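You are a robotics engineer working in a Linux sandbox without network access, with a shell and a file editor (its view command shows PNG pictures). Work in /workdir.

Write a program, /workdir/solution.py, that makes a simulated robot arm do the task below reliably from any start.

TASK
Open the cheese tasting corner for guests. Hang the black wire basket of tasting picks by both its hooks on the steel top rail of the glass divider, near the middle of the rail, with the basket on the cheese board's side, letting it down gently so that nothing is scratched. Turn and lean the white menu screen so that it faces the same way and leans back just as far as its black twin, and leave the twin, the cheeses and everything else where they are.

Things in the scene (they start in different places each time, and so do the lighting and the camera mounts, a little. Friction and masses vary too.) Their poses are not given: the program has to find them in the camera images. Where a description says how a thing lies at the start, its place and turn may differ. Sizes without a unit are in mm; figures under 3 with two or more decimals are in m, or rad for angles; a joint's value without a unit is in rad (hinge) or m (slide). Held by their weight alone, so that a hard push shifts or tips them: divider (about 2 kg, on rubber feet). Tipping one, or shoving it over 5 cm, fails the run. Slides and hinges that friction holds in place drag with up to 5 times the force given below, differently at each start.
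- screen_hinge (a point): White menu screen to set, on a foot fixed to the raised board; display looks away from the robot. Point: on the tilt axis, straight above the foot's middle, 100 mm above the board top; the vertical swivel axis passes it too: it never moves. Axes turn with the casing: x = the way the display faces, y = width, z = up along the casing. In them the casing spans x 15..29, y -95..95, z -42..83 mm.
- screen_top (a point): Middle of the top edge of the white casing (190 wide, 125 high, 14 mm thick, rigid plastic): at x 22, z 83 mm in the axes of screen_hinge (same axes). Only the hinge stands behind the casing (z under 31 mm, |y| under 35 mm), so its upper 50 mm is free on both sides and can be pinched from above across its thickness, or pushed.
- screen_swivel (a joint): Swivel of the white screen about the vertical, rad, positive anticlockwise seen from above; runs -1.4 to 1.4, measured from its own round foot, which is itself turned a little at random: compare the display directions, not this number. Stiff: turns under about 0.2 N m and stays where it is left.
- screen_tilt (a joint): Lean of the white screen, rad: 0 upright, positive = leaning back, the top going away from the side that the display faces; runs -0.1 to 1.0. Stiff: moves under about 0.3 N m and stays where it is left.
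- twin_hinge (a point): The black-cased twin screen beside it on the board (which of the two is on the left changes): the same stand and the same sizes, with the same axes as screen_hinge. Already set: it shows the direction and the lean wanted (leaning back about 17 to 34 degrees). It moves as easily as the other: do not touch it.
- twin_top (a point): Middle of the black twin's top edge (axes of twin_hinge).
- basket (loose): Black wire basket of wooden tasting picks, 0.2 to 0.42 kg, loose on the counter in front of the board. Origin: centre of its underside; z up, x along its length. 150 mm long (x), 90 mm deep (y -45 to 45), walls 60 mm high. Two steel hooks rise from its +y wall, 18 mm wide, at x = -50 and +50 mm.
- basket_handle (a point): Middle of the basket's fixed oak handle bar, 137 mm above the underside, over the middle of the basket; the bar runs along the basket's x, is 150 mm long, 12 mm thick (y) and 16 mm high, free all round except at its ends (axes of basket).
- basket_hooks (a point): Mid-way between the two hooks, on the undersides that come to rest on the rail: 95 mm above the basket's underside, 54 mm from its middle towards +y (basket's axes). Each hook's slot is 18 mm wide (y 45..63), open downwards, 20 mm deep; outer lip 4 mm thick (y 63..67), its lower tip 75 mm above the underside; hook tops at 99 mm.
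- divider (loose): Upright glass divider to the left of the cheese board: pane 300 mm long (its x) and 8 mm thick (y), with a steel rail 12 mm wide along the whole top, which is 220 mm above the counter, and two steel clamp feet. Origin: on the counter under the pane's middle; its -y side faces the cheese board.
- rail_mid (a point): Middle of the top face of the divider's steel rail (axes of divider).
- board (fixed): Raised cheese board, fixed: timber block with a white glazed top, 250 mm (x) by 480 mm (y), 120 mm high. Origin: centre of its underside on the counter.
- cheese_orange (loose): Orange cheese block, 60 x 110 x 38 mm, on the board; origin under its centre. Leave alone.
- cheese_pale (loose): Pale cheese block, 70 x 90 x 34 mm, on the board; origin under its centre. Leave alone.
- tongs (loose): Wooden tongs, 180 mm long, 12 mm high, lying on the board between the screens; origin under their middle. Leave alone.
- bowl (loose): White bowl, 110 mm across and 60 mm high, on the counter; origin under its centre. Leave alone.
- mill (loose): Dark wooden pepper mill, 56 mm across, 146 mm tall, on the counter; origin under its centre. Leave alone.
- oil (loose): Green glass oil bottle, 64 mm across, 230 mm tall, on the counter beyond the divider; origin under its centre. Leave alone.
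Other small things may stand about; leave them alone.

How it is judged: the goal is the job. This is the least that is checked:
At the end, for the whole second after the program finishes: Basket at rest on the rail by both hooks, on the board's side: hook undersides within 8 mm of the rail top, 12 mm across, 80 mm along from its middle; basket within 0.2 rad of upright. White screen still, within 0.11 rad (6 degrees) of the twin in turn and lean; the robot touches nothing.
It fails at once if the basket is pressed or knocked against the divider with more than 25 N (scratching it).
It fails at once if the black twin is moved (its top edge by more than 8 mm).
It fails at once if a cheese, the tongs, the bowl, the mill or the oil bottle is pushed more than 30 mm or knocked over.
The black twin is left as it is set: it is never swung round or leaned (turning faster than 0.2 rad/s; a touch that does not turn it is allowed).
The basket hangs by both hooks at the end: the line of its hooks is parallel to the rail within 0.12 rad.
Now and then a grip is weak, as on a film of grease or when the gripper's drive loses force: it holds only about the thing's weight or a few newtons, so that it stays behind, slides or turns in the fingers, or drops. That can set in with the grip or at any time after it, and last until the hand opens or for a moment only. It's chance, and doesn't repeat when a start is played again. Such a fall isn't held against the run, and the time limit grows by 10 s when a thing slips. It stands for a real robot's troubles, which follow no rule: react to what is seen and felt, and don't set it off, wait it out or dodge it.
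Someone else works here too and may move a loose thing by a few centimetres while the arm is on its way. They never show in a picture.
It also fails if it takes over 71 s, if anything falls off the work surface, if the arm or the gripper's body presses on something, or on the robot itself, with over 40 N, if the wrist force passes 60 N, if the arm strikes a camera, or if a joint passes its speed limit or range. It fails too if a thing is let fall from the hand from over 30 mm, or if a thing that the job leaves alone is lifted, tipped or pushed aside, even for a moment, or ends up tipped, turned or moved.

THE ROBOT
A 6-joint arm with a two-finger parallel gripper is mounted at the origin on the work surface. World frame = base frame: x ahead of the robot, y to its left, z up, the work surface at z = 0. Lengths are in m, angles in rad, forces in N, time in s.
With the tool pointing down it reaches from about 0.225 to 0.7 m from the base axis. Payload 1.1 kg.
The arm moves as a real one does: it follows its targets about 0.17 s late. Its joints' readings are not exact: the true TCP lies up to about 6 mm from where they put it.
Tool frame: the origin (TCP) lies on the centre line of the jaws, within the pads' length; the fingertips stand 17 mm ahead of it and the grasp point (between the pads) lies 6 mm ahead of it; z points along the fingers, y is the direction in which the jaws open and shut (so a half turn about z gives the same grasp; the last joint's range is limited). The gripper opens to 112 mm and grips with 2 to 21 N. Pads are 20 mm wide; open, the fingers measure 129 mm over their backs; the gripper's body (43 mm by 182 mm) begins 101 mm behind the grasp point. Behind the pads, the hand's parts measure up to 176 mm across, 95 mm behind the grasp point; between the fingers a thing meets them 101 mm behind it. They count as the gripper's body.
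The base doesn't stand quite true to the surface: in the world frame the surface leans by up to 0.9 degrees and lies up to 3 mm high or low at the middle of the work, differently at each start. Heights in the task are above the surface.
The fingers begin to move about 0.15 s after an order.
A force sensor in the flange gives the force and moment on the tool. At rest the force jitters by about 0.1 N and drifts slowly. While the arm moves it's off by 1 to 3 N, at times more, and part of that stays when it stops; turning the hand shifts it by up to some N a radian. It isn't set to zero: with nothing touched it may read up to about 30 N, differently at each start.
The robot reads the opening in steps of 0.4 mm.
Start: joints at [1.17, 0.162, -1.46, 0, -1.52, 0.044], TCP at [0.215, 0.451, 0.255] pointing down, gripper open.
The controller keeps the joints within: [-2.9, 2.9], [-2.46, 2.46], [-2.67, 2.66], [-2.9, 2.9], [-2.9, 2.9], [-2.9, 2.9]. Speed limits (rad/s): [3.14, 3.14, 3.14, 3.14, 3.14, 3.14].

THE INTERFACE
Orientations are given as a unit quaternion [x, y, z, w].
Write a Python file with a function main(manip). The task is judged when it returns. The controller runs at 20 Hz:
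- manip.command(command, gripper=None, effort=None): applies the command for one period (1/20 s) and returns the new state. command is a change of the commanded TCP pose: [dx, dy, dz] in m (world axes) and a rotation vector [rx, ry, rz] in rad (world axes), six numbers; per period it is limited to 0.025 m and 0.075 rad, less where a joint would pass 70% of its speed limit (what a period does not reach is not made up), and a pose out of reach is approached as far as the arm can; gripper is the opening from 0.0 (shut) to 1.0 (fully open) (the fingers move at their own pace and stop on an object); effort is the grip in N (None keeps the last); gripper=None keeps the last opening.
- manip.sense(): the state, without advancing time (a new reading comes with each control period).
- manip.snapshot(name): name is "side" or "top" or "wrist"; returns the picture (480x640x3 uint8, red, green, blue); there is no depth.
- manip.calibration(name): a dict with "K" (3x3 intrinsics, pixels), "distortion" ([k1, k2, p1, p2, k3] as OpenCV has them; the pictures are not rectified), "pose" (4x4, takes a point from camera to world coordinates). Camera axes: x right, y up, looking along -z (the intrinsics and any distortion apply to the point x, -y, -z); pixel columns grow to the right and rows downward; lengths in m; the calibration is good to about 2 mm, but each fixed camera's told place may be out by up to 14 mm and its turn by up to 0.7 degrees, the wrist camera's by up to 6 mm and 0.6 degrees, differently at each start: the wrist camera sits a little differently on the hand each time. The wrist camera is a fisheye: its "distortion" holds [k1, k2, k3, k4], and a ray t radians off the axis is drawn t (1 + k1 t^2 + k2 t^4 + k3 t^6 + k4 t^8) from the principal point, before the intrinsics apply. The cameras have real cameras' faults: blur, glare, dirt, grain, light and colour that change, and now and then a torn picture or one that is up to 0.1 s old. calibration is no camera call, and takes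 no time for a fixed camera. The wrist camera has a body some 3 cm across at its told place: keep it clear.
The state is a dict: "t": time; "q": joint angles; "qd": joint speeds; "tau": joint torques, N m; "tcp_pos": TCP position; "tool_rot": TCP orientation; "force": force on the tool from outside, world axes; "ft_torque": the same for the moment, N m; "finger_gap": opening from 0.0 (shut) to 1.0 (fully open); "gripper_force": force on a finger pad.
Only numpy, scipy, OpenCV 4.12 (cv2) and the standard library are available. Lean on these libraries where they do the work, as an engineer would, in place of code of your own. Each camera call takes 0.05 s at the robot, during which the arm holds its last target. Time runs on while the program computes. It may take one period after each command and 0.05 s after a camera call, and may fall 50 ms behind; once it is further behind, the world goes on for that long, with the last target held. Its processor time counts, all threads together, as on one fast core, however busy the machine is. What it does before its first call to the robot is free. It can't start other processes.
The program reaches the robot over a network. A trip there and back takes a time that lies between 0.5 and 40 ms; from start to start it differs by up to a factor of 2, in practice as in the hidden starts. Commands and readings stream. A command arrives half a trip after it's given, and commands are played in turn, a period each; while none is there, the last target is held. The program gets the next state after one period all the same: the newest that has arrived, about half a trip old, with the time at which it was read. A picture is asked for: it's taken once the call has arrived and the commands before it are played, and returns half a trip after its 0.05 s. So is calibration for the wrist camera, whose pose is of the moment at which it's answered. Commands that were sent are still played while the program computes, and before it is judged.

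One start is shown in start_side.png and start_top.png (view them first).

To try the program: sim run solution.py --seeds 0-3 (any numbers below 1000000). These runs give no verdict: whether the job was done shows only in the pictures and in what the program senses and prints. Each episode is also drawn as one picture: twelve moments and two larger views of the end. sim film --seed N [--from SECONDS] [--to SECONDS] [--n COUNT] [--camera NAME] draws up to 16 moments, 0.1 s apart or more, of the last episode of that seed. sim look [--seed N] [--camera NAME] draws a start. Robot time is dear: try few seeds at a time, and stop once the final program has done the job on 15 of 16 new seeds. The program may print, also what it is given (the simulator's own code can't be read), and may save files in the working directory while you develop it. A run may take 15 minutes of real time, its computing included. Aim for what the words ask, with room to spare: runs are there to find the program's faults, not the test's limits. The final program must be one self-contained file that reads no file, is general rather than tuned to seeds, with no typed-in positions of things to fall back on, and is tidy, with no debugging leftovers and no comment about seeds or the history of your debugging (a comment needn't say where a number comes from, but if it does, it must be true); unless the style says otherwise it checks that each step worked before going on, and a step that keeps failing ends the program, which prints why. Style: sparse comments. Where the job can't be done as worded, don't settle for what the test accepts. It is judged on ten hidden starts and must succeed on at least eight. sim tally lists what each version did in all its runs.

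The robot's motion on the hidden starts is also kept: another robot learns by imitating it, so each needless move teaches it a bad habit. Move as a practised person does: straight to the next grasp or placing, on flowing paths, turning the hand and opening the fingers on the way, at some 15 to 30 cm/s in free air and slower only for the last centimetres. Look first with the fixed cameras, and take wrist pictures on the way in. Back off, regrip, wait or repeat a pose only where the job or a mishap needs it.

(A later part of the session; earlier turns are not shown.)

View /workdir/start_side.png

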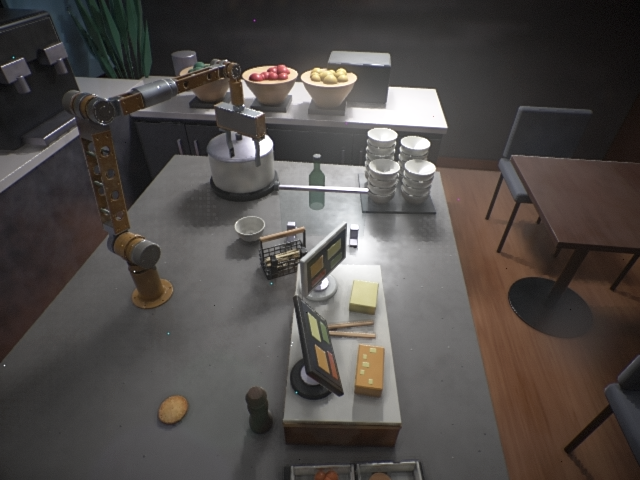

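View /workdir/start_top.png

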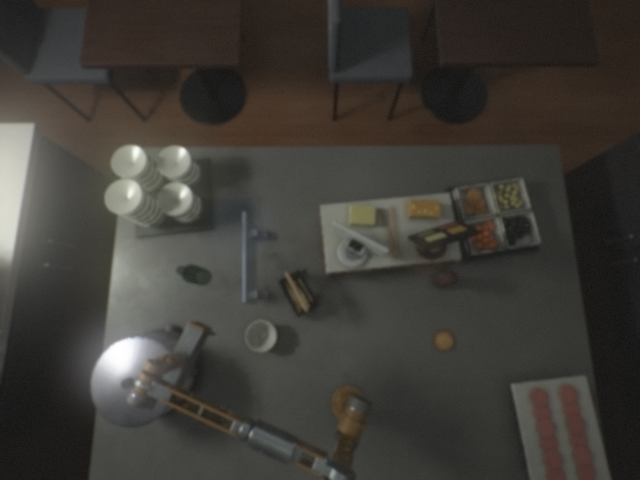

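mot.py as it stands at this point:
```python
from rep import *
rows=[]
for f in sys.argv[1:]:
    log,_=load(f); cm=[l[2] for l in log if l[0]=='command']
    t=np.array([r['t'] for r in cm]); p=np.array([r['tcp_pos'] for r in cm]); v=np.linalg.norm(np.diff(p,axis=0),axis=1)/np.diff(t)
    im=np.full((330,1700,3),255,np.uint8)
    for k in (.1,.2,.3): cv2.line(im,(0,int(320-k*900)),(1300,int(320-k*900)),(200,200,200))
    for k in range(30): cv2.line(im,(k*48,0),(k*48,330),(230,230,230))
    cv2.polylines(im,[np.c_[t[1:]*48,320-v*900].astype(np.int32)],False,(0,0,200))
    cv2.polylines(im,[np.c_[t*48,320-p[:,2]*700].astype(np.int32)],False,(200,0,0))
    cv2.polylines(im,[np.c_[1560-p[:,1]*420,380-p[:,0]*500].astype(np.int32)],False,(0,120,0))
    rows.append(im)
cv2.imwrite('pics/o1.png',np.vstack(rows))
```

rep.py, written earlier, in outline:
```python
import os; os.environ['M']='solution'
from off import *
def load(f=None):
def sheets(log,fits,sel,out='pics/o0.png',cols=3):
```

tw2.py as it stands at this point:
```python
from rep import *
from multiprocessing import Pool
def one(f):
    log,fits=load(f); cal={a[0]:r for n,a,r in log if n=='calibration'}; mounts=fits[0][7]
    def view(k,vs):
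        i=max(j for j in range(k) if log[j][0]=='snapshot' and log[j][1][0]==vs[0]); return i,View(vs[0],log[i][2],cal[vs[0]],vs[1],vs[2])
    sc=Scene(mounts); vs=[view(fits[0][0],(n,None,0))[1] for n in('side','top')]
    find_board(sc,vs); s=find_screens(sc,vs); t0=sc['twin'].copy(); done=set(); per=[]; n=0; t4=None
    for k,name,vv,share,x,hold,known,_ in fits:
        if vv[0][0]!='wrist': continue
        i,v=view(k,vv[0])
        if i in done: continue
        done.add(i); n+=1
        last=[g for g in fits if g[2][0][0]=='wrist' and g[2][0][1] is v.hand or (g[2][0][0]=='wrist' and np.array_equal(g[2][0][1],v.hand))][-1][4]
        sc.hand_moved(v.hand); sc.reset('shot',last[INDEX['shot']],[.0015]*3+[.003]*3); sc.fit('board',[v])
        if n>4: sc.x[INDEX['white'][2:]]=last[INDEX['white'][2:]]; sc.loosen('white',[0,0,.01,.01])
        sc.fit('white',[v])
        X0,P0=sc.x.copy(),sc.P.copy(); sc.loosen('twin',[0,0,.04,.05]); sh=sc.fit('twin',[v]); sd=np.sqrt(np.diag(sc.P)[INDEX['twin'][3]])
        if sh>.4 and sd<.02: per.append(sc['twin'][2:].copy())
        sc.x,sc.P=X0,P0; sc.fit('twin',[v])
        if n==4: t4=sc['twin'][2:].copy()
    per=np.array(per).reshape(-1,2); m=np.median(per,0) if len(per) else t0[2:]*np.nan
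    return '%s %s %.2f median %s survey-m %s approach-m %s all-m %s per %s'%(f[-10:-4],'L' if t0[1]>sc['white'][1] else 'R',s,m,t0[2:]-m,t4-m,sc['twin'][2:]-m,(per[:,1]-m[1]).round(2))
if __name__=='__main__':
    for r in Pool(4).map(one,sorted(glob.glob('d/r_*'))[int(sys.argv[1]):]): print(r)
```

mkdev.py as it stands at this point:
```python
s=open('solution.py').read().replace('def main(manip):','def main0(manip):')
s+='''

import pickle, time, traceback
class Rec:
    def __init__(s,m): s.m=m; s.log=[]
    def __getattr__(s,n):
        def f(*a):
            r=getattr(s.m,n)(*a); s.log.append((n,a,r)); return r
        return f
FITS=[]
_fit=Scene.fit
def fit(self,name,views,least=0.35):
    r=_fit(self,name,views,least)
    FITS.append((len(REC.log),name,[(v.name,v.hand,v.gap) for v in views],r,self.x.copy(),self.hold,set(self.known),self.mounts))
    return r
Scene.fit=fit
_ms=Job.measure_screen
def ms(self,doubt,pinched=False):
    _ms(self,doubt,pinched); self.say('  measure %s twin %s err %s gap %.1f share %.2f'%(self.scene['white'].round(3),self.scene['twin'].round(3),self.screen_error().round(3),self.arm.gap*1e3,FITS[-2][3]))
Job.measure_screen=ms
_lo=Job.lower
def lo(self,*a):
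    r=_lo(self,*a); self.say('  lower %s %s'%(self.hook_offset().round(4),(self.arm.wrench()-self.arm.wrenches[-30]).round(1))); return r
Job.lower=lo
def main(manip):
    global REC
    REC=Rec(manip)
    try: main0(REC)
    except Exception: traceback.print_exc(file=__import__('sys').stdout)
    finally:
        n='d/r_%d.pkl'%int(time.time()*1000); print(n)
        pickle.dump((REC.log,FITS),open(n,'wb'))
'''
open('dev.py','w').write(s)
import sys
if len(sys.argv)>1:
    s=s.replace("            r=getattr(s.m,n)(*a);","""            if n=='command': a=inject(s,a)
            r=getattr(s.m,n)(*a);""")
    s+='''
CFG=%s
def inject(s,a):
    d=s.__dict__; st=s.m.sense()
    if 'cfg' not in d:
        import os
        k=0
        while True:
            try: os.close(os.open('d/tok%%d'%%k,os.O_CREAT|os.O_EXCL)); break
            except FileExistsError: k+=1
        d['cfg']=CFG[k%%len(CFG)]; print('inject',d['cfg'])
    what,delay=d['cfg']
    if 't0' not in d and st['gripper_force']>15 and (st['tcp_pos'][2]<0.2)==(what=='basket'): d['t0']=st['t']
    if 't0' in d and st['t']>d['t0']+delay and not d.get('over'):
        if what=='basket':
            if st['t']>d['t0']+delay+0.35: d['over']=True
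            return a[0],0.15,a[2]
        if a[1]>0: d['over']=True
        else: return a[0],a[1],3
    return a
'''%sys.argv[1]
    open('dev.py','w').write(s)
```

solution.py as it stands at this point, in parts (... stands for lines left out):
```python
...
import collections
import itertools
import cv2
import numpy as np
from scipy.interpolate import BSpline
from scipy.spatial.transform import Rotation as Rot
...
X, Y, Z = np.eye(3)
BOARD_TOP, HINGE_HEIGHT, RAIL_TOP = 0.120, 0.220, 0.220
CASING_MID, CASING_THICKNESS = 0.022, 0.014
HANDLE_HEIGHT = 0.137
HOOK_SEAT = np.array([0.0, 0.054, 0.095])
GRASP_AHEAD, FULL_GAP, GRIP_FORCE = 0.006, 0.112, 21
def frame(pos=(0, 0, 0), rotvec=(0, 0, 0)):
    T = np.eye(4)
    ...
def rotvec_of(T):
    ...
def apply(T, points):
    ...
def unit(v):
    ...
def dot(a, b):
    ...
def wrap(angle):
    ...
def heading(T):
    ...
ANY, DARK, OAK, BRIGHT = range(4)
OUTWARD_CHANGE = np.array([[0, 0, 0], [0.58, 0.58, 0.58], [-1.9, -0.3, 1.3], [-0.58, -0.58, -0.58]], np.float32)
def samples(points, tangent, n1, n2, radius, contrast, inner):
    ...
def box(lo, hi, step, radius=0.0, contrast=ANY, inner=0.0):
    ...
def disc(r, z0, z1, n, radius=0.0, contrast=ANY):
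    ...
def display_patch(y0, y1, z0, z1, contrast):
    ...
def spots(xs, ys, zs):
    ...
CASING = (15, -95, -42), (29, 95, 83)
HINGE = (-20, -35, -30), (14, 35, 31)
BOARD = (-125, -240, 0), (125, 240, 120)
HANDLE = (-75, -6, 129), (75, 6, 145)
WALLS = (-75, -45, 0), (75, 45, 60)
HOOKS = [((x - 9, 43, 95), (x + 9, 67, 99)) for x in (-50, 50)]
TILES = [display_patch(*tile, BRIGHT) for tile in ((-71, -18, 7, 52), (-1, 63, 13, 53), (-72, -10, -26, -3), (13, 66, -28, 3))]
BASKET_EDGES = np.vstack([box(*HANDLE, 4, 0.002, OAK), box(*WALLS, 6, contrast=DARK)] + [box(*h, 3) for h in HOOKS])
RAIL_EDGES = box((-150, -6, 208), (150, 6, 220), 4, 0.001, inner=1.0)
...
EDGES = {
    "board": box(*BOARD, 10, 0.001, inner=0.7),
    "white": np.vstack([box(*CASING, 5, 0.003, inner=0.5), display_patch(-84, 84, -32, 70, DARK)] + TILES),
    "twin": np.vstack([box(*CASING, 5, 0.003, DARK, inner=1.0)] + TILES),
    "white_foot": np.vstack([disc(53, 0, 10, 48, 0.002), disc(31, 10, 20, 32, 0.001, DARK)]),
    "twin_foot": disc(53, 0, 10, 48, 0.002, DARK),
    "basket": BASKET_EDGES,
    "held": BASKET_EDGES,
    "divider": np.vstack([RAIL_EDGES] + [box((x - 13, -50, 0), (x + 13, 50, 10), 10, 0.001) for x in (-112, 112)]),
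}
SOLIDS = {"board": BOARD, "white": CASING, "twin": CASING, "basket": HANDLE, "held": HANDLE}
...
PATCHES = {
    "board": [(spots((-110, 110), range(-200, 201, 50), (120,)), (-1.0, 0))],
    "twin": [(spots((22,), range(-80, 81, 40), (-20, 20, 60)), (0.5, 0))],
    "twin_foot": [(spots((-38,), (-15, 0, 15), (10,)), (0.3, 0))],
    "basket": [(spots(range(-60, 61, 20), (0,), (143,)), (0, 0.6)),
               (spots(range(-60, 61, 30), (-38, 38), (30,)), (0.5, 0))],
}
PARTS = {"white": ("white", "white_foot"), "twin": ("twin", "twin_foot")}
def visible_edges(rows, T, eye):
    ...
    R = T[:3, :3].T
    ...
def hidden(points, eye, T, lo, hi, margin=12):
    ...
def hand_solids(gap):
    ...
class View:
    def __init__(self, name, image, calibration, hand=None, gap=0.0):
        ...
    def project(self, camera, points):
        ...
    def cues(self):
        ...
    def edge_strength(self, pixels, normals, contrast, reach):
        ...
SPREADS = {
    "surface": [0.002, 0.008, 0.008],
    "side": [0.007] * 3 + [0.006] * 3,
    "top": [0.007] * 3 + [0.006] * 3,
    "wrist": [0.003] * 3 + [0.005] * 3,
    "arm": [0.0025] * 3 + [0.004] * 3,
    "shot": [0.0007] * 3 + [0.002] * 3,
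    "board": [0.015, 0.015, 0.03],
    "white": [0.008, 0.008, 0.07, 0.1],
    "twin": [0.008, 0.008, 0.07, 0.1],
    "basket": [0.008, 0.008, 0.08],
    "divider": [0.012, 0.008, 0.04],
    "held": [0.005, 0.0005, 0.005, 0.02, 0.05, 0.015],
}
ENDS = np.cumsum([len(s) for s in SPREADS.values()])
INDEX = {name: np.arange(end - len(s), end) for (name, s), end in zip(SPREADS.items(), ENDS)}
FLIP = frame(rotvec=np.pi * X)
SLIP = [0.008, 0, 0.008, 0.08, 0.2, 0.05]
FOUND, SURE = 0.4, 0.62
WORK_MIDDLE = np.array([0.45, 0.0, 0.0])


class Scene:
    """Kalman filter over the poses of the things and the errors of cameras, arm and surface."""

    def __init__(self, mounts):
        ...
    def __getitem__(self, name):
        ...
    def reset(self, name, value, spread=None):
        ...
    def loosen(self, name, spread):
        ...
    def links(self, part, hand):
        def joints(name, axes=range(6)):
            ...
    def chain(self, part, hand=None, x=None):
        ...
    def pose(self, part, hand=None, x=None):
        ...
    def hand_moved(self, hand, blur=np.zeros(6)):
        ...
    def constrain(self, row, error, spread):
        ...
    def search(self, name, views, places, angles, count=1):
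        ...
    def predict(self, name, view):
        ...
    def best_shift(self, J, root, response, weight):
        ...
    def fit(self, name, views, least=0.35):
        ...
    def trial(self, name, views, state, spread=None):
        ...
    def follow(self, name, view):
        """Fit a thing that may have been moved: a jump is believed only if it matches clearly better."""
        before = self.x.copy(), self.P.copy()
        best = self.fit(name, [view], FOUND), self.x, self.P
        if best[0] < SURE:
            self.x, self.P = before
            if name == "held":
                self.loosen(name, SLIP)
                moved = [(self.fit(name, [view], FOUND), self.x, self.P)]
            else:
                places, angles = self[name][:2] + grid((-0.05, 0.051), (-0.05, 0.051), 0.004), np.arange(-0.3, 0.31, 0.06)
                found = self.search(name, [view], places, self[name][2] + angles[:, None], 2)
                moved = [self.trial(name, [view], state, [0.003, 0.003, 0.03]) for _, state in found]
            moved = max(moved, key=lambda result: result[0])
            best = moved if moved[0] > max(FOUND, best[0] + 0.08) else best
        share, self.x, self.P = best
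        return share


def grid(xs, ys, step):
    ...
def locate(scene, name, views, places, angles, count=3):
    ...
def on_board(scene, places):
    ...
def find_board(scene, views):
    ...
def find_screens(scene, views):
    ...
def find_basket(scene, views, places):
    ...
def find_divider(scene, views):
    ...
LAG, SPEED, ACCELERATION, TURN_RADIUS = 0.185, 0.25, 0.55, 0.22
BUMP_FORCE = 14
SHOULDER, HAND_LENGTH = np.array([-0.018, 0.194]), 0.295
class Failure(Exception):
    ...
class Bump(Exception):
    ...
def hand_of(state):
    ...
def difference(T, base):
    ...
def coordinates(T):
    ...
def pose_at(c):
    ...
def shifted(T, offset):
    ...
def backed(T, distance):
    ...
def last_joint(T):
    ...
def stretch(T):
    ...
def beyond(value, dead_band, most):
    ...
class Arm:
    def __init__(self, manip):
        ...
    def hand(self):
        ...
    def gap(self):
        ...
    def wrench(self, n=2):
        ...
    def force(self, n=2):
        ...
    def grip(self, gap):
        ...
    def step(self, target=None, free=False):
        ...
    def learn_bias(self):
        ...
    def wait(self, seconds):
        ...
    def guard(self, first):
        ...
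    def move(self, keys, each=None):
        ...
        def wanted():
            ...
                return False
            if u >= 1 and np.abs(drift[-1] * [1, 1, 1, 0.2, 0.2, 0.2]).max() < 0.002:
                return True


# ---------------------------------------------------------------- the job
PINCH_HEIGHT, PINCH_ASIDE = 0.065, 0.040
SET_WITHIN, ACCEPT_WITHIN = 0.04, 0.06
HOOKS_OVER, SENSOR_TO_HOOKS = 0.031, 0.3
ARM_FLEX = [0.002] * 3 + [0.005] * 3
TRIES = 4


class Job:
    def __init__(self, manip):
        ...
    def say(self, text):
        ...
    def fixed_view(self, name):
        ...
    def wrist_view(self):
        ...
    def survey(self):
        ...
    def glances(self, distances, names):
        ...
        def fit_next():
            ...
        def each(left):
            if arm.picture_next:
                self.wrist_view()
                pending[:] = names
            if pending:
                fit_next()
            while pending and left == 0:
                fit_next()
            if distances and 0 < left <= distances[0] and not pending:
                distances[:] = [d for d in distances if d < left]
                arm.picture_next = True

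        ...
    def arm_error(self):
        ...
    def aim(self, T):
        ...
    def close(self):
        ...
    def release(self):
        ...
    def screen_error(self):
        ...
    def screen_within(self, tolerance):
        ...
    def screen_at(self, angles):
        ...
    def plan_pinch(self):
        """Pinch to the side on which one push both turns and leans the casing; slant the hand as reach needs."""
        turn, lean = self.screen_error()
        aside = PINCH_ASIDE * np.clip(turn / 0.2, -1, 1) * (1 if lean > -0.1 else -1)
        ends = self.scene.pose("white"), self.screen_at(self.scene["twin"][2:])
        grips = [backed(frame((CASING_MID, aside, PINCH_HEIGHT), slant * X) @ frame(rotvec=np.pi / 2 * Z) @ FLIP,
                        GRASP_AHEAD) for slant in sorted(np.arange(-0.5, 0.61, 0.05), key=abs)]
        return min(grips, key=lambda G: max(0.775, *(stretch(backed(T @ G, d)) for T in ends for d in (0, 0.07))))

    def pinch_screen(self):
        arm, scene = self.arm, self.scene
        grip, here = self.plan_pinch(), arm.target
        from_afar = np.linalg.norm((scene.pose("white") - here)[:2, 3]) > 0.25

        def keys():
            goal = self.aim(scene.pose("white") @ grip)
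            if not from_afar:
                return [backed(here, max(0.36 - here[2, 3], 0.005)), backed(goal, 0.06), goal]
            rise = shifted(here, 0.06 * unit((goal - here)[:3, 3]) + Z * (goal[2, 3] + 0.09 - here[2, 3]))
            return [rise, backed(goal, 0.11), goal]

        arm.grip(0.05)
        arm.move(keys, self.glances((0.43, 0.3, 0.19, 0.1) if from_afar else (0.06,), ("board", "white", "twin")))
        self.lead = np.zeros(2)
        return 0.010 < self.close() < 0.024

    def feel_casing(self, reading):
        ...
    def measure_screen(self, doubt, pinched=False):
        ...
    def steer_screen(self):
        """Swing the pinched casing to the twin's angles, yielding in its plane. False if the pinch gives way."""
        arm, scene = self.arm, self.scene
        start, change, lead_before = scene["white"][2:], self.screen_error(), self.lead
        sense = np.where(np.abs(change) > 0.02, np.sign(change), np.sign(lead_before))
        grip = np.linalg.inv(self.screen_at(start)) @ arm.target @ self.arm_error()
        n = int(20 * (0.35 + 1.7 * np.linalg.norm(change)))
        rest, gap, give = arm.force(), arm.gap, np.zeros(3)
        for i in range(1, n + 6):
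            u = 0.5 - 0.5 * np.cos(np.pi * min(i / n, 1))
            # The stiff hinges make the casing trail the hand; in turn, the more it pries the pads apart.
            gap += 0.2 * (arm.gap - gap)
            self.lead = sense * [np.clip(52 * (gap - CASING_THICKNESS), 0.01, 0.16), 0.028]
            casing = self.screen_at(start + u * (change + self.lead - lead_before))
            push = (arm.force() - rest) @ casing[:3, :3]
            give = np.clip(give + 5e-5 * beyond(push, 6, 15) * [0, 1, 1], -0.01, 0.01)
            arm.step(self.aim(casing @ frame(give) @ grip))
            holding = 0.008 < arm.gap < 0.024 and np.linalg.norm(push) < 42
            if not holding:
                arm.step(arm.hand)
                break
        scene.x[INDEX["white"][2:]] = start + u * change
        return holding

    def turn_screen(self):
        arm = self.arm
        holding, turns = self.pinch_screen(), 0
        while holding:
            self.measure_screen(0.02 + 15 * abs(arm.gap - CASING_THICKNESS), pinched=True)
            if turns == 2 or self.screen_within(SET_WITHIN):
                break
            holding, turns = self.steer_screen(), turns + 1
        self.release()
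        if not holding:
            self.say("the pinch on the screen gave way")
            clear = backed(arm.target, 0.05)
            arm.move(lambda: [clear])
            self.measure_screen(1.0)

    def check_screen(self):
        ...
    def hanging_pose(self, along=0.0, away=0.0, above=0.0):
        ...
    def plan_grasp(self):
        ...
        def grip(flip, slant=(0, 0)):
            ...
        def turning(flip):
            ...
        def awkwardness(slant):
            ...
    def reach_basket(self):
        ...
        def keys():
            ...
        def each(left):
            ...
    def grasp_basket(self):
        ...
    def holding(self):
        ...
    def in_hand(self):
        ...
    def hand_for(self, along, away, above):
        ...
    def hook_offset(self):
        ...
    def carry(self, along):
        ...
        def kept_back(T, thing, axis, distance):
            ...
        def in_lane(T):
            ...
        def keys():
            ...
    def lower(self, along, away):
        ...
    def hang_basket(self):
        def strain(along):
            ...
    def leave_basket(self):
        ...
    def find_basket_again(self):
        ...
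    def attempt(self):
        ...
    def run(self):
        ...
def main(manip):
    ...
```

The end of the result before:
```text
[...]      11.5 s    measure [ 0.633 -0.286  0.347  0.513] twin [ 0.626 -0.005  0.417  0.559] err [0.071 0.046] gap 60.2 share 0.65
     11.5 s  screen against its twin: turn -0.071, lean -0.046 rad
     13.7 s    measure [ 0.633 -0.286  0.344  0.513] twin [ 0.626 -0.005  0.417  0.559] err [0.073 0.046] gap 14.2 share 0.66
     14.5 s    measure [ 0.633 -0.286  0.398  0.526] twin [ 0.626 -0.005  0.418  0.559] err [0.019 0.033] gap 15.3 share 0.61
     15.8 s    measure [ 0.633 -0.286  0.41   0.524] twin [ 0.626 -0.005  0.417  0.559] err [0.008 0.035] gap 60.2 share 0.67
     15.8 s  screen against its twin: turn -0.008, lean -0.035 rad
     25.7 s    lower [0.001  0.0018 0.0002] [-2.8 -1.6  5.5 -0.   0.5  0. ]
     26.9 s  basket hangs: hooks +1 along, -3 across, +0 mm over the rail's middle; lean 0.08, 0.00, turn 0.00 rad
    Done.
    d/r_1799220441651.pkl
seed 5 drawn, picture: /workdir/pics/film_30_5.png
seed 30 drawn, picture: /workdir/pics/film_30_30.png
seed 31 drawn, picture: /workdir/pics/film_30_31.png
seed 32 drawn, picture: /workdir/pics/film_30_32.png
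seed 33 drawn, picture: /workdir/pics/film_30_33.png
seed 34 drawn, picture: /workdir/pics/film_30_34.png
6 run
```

```bash
cd /workdir; python3 - <<'E'
exec(open('ed.py').read())
rep('''        sense = np.where(np.abs(change) > 0.02, np.sign(change), np.sign(lead_before))
''','''        needed = np.abs(change) > 0.03
        sense = np.where(needed, np.sign(change) * (change * lead_before >= 0), np.sign(lead_before))
''')
rep("0.01, 0.16), 0.028]","0.01, 0.16), 0.035]")
rep("if turns == 2 or","if turns == 3 or")
rep("SET_WITHIN, ACCEPT_WITHIN = 0.04, 0.06","SET_WITHIN, ACCEPT_WITHIN = 0.045, 0.06")
save()
s=open('tw2.py').read()
s=s.replace("per=[]; n=0","per=[]; pw=[]; n=0; tchk=[g for g in fits if g[1]=='white'][-1]")
s=s.replace("        sc.fit('white',[v])\n","""        if k>tchk[0]:
            X0,P0=sc.x.copy(),sc.P.copy(); sc.loosen('white',[0,0,.04,.05]); sh=sc.fit('white',[v]); sd=np.sqrt(np.diag(sc.P)[INDEX['white'][3]])
            if sh>.4 and sd<.02: pw.append(sc['white'][2:].copy())
            sc.x,sc.P=X0,P0
        sc.fit('white',[v])
""")
s=s[:s.index("    return '%s %s")]+"    w=np.median(pw,0) if pw else np.nan*m\n    return '%s twin-used %s white-used %s n %d %d final %s'%(f[-10:-4],m-tchk[4][INDEX['twin'][2:]],w-tchk[4][INDEX['white'][2:]],len(per),len(pw),w-m)\n"+s[s.index("if __name__"):]
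open('tw3.py','w').write(s)
E
OPENBLAS_NUM_THREADS=1 python3 tw3.py -6; python3 mot.py $(ls d/r_* | tail -5)
```

View /workdir/pics/o1.png

```text
383242 twin-used [nan nan] white-used [-0.003  0.02 ] n 0 4 final [nan nan]
383813 twin-used [-0.002  0.002] white-used [-0.01   0.008] n 8 4 final [-0.026 -0.001]
385297 twin-used [-0.008 -0.004] white-used [-0.006  0.021] n 16 1 final [0.016 0.023]
386389 twin-used [-0.004  0.004] white-used [-0.011 -0.001] n 11 3 final [ 0.002 -0.011]
425586 twin-used [-0.002  0.005] white-used [-0.009  0.01 ] n 4 2 final [-0.01   0.008]
441651 twin-used [-0.006 -0.003] white-used [-0.004  0.005] n 16 3 final [-0.006 -0.027]
```

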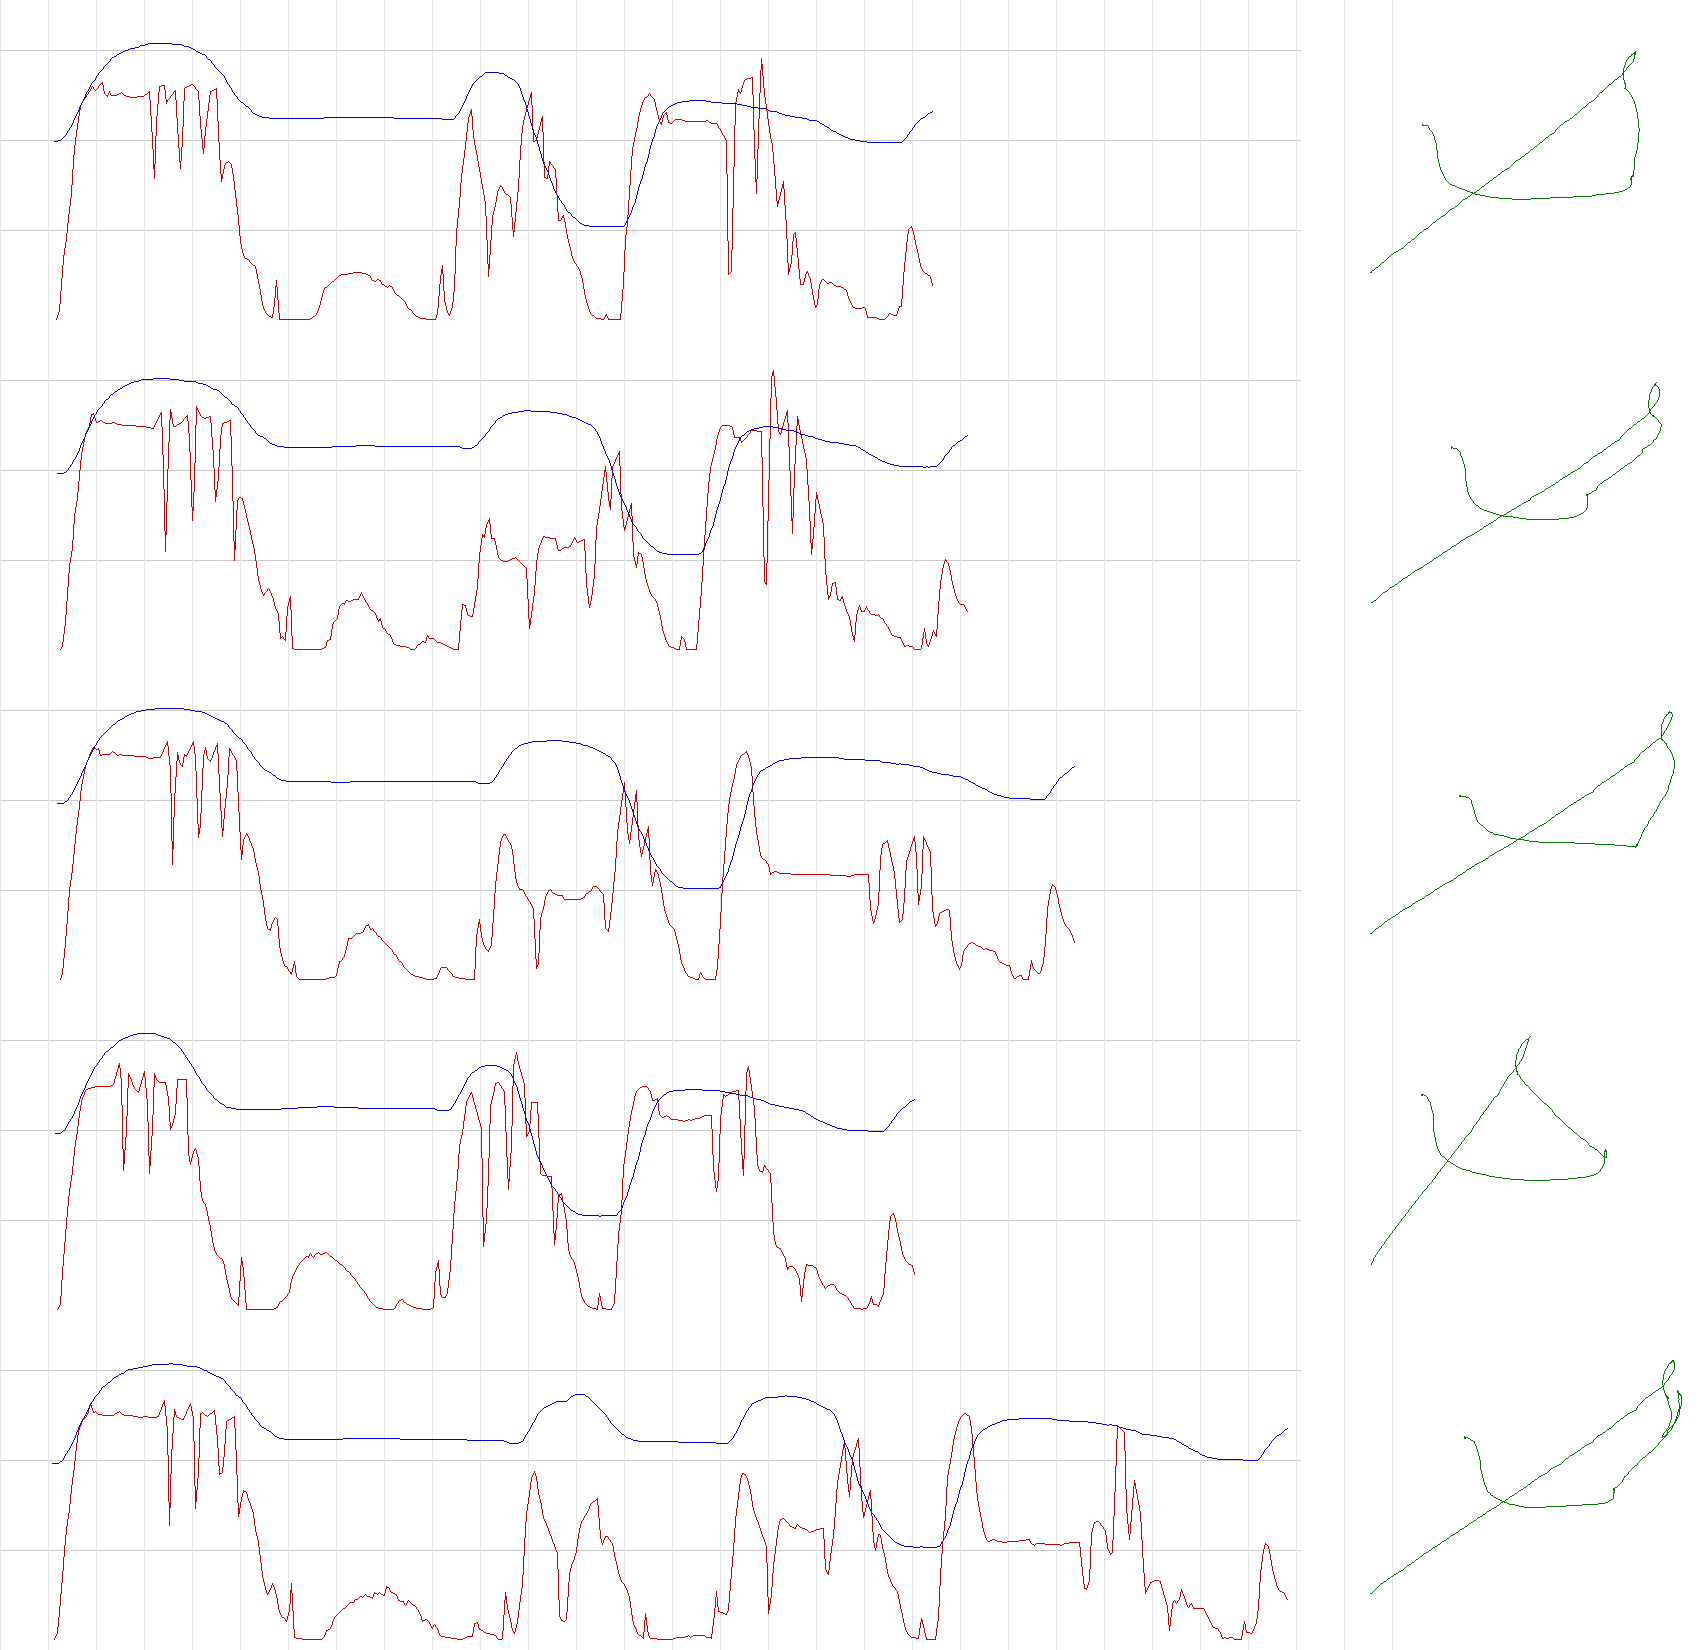

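```bash
cd /workdir; python3 - <<'E'
exec(open('ed.py').read())
rep('''                pending[:] = names
            if pending:''','''                pending[:] = names
            elif pending:''')
rep("FOUND, SURE = 0.4, 0.62",'FOUND, SURE = 0.4, {"basket": 0.62, "held": 0.62, "divider": 0.5}')
rep("best[0] < SURE:","best[0] < SURE[name]:")
save()
E
cat > clr.py <<'E'
from rep import *
from multiprocessing import Pool
log,fits=load(); cal={a[0]:r for n,a,r in log if n=='calibration'}; s0=[r for n,a,r in log if n=='sense'][0]
class Fake:
    def __init__(s): s.T=handT(s0); s.t=0; s.path=[]; s.g=1; s.q=[s.T]*4
    def calibration(s,n): return cal[n]
    def sense(s): T=s.q[-4]; return dict(t=s.t,tcp_pos=T[:3,3].copy(),tool_rot=Rot.from_matrix(T[:3,:3]).as_quat(),force=np.zeros(3),ft_torque=np.zeros(3),finger_gap=s.g)
    def command(s,c,g,e):
        s.T=frame(s.T[:3,3]+c[:3],c[3:])@shifted(s.T,-s.T[:3,3]); s.q.append(s.T); s.t+=.05; s.g=max(g,.115); s.path.append((s.T,s.g*.112)); return s.sense()
def dist(P,T,lo,hi):
    p=apply(np.linalg.inv(T),P)*1e3; return np.linalg.norm(np.maximum(np.maximum(np.array(lo)-p,p-np.array(hi)),0),axis=1).min()
def one(seed):
    r=np.random.default_rng(seed); U=lambda a,b: a+(b-a)*r.beta(.5,.5)
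    m=Fake(); j=Job(m); sc=j.scene; j.glances=lambda *a:(lambda l:None); j.say=lambda t:None; j.arm.learn_bias=lambda:None
    sc.reset('board',[U(.665,.73),U(-.15,0),U(-.11,.11)]); by=sc['board'][2]; ob=lambda x,y:on_board(sc,np.array([[x,y]]))[0]; sd=r.choice([-1,1])
    sc.reset('twin',[*ob(U(-.07,-.05),sd*.14),by+U(-.15,.42),U(.29,.6)]); sc.reset('white',[*ob(U(-.07,-.05),-sd*.14),sc['twin'][2]-U(.65,1.3),U(-.02,.15)])
    sc.reset('basket',[*ob(U(-.3,-.22),U(-.15,.14)),r.uniform(-np.pi,np.pi)]); sc.reset('divider',[*ob(U(-.24,-.08),U(.41,.48)),U(-.13,.13)])
    if sc['divider'][0]>.61: sc.x[INDEX['divider'][0]]=.61
    out={}
    def ev(tag,names,held=False):
        P={n:apply(sc.pose(n),EDGES[n][::2,:3]) for n in names}
        for T,g in m.path:
            S=[(T,*s) for s in hand_solids(g)]+[(T,(55,-5,-175),(92,32,-138))]
            if held: B=T@j.in_hand(); S+=[(B,*s) for s in [WALLS,HANDLE]+HOOKS]
            for n in names:
                if n=='divider' and held and np.linalg.norm(T[:3,3]-m.path[-1][0][:3,3])<.03: continue
                out[tag+n]=min(out.get(tag+n,1e9),min(dist(P[n],*s) for s in S))
        out['-stretch'+tag]=-max(stretch(T) for T,g in m.path)*1e3; out['-q6'+tag]=-max(abs(last_joint(T)) for T,g in m.path); m.path.clear()
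    j.close=lambda:.014; j.pinch_screen(); ev('pinch ',['twin','divider','white'])
    m.g=.125; j.arm.opening=.125; j.arm.wait(.3); j.steer_screen(); ev('steer ',['twin','divider'])
    def chk(): j.screen_done=True; return True
    j.check_screen=chk; j.release(); m.path.clear(); j.reach_basket(); ev('reach ',['twin','white'])
    sc.hold=np.linalg.inv(j.handle_grip)@frame(HANDLE_HEIGHT*Z); sc.known={'held'}; j.arm.grip(0); j.arm.wait(.3)
    j.lower=lambda along,a:out.__setitem__('along',along*1e3) or True; j.leave_basket=lambda:True; j.hang_basket(); ev('carry ',['twin','white','divider'],True)
    return out
if __name__=='__main__':
    R=Pool(4).map(one,range(200))
    for k in R[0]: v=np.array([r[k] for r in R]); print(k,np.percentile(v,[0,2,10,50]).round(2),v.argmin())
E
OPENBLAS_NUM_THREADS=1 python3 clr.py
```

```text
pinch twin [ 54.59  69.62  80.11 110.06] 39
pinch divider [ 22.98  40.77  73.57 136.37] 65
pinch white [ 2.85  4.62  6.73 10.59] 42
-stretchpinch  [-854.71 -830.68 -787.96 -753.54] 43
-q6pinch  [-1.59 -1.55 -1.36 -0.88] 152
steer twin [ 64.64  90.99 106.45 129.07] 39
steer divider [180.57 196.65 224.15 461.2 ] 90
-stretchsteer  [-849.58 -824.46 -782.41 -746.06] 43
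-q6steer  [-2.59 -2.46 -2.31 -1.87] 177
reach twin [ 25.25  37.11  54.2  121.08] 51
reach white [ 9.46 13.38 15.93 17.81] 189
-stretchreach  [-849.71 -808.73 -769.19 -679.06] 43
-q6reach  [-2.67 -2.62 -2.48 -1.99] 129
along [-45.  -35.2   0.    0. ] 37
carry twin [ 25.25  37.12  48.8  101.03] 51
carry white [ 24.46  33.05  48.85 100.43] 85
carry divider [16.26 21.15 26.91 30.69] 27
-stretchcarry  [-795.72 -794.66 -792.07 -756.49] 118
-q6carry  [-2.85 -2.82 -2.71 -2.41] 37
```

```bash
cd /workdir; python3 - <<'E'
exec(open('ed.py').read())
between("        grips = [backed(frame((CASING_MID","    def pinch_screen",'''
        def grip(slant):
            pads = frame((CASING_MID, aside, PINCH_HEIGHT), -slant[1] * Y) @ frame(rotvec=slant[0] * X)
            return backed(pads @ frame(rotvec=np.pi / 2 * Z) @ FLIP, GRASP_AHEAD)

        def strain(slant):
            G = grip(slant)
            reach = max(stretch(backed(T @ G, d)) for T in ends for d in (0, 0.07))
            return max(reach, 0.775) + 0.001 * abs(slant[0]) + 0.17 * slant[1]

        return grip(min(itertools.product(np.arange(-0.5, 0.61, 0.1), (0, 0.1, 0.2)), key=strain))

''')
rep("return [rise, backed(goal, 0.11), goal]","return [rise, backed(goal, 0.11), backed(goal, 0.03), goal]")
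save()
s=open('mkdev.py').read()
s=s.replace("    what,delay=d['cfg']\n","""    what,delay=d['cfg']
    if what in('lip','bump','flip'): return a
""").replace("def inject(s,a):","""_lo2=Job.lower
def lo2(self,along,away):
    if REC.cfg[0]=='lip' and 'over' not in REC.__dict__: REC.over=True; away=REC.cfg[1]
    return _lo2(self,along,away)
Job.lower=lo2
_rb=Job.reach_basket
def rb(self):
    if REC.cfg[0]=='lip' and 'fl' not in REC.__dict__: REC.fl=1; self.scene.x[INDEX['basket'][2]]+=np.pi
    return _rb(self)
Job.reach_basket=rb
def inject(s,a):""")
open('mkdev.py','w').write(s)
E
OPENBLAS_NUM_THREADS=1 python3 clr.py | grep -E "pinch|steer|stretch"; rm -f d/tok*; python3 mkdev.py "[('lip',0.009),('basket',2.7),('basket',2.3),('screen',1.4)]"; sim run dev.py --seeds 40-43
```

```text
pinch twin [ 73.85  77.99  87.81 115.84] 152
pinch divider [ 22.98  40.77  73.58 136.68] 65
pinch white [16.15 16.15 16.54 17.  ] 60
-stretchpinch  [-826.   -795.82 -779.01 -768.52] 43
-q6pinch  [-1.61 -1.58 -1.4  -0.9 ] 132
steer twin [ 77.69  94.3  105.65 128.62] 152
steer divider [180.57 196.64 225.14 454.87] 90
-stretchsteer  [-805.26 -780.   -758.12 -742.74] 43
-q6steer  [-2.62 -2.48 -2.32 -1.87] 177
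-stretchreach  [-782.71 -762.85 -748.15 -679.6 ] 43
-stretchcarry  [-795.72 -794.66 -792.07 -756.49] 118
seed 40: ran (25.91 s, 1.2 s of it while the program computed)
  peaks (forces smoothed over 0.04 s; joint_speed as a share of its limit): {'wrist_N': 5.92, 'joint_speed': 0.36}
  printed:
    inject ('basket', 2.7)
      5.9 s    measure [ 0.651 -0.12  -1.152 -0.002] twin [ 0.674  0.156 -0.118  0.38 ] err [1.034 0.381] gap 14.2 share 0.65
      8.5 s    measure [ 0.65  -0.12  -0.125  0.411] twin [ 0.674  0.155 -0.117  0.377] err [ 0.008 -0.034] gap 14.6 share 0.69
      9.6 s    measure [ 0.65  -0.12  -0.123  0.409] twin [ 0.674  0.155 -0.116  0.378] err [ 0.007 -0.031] gap 60.2 share 0.68
      9.6 s  screen against its twin: turn -0.007, lean +0.031 rad
     15.9 s  the basket is not in the hand: looking for it
     23.3 s    lower [ 0.0012  0.0008 -0.0016] [-1.  -0.5  5.7  0.1  0.2  0. ]
     24.6 s  basket hangs: hooks +2 along, -3 across, -0 mm over the rail's middle; lean 0.08, 0.00, turn 0.01 rad
    Done.
    d/r_1799220804572.pkl
seed 41: ran (26.22 s, 1.27 s of it while the program computed)
  peaks (forces smoothed over 0.04 s; joint_speed as a share of its limit): {'wrist_N': 9.73, 'joint_speed': 0.77}; upsets: ['basket was moved 15 mm at 16.5 s']
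  printed:
    inject ('screen', 1.4)
      6.2 s    measure [ 0.662 -0.167 -0.756  0.072] twin [0.637 0.114 0.481 0.556] err [1.237 0.484] gap 14.2 share 0.62
      8.2 s  the pinch on the screen gave way
      9.0 s    measure [ 0.662 -0.167 -0.406  0.392] twin [0.637 0.114 0.482 0.559] err [0.888 0.167] gap 50.0 share 0.70
     11.6 s    measure [ 0.662 -0.167 -0.402  0.396] twin [0.636 0.114 0.482 0.558] err [0.884 0.162] gap 14.2 share 0.70
     13.8 s    measure [ 0.661 -0.168  0.403  0.598] twin [0.636 0.114 0.483 0.556] err [ 0.08  -0.042] gap 16.9 share 0.67
     14.8 s    measure [ 0.661 -0.168  0.483  0.56 ] twin [0.635 0.114 0.482 0.554] err [-0.    -0.006] gap 17.7 share 0.67
     16.0 s    measure [ 0.661 -0.168  0.476  0.551] twin [0.636 0.114 0.482 0.556] err [0.007 0.005] gap 60.2 share 0.64
     16.0 s  screen against its twin: turn -0.007, lean -0.005 rad
     23.7 s    lower [0.0005 0.0011 0.002 ] [-0.3  0.1  4.2  0.1 -0.1 -0. ]
     24.9 s  basket hangs: hooks +0 along, -3 across, +1 mm over the rail's middle; lean 0.07, -0.01, turn -0.00 rad
    Done.
    d/r_1799220805217.pkl
seed 42: ran (20.02 s, 0.88 s of it while the program computed)
  peaks (forces smoothed over 0.04 s; joint_speed as a share of its limit): {'wrist_N': 8.83, 'joint_speed': 0.42}
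  printed:
    inject ('lip', 0.009)
      5.3 s    measure [ 0.65   0.08  -0.53   0.049] twin [ 0.661 -0.193  0.138  0.463] err [0.669 0.414] gap 14.2 share 0.62
      7.4 s    measure [0.649 0.08  0.126 0.401] twin [ 0.66  -0.194  0.138  0.463] err [0.012 0.062] gap 16.1 share 0.62
      8.3 s    measure [0.649 0.08  0.155 0.452] twin [ 0.66  -0.194  0.138  0.462] err [-0.016  0.011] gap 16.1 share 0.53
      9.5 s    measure [0.649 0.08  0.155 0.444] twin [ 0.66  -0.194  0.138  0.462] err [-0.017  0.018] gap 60.2 share 0.58
      9.5 s  screen against its twin: turn +0.017, lean -0.018 rad
     12.7 s  the hooks are on the basket's other side
     17.5 s    lower [-0.0243 -0.0037  0.0012] [-0.7 -0.6  5.2  0.3  0.3 -0. ]
     18.7 s  basket hangs: hooks -25 along, -3 across, +1 mm over the rail's middle; lean 0.07, -0.01, turn 0.00 rad
    Done.
    d/r_1799220795624.pkl
seed 43: ran (26.15 s, 1.23 s of it while the program computed)
  peaks (forces smoothed over 0.04 s; joint_speed as a share of its limit): {'wrist_N': 7.5, 'joint_speed': 0.41}
  printed:
    inject ('basket', 2.3)
      5.4 s    measure [ 0.645  0.098 -0.897  0.058] twin [ 0.665 -0.185  0.04   0.395] err [0.937 0.338] gap 14.2 share 0.68
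      7.8 s    measure [0.644 0.097 0.004 0.376] twin [ 0.663 -0.185  0.041  0.396] err [0.037 0.02 ] gap 15.7 share 0.58
      9.0 s    measure [ 0.644  0.097 -0.005  0.379] twin [ 0.663 -0.185  0.04   0.396] err [0.046 0.016] gap 60.2 share 0.58
      9.0 s  screen against its twin: turn -0.046, lean -0.016 rad
     16.9 s  the basket is not in the hand: looking for it
     23.5 s    lower [ 0.0012  0.0006 -0.0014] [-0.2 -0.5  4.  -0.1  0.2  0. ]
     24.8 s  basket hangs: hooks +2 along, -3 across, +0 mm over the rail's middle; lean 0.07, -0.00, turn -0.00 rad
    Done.
    d/r_1799220808301.pkl
seed 40 drawn, picture: /workdir/pics/film_34_40.png
seed 41 drawn, picture: /workdir/pics/film_34_41.png
seed 42 drawn, picture: /workdir/pics/film_34_42.png
seed 43 drawn, picture: /workdir/pics/film_34_43.png
4 run
```

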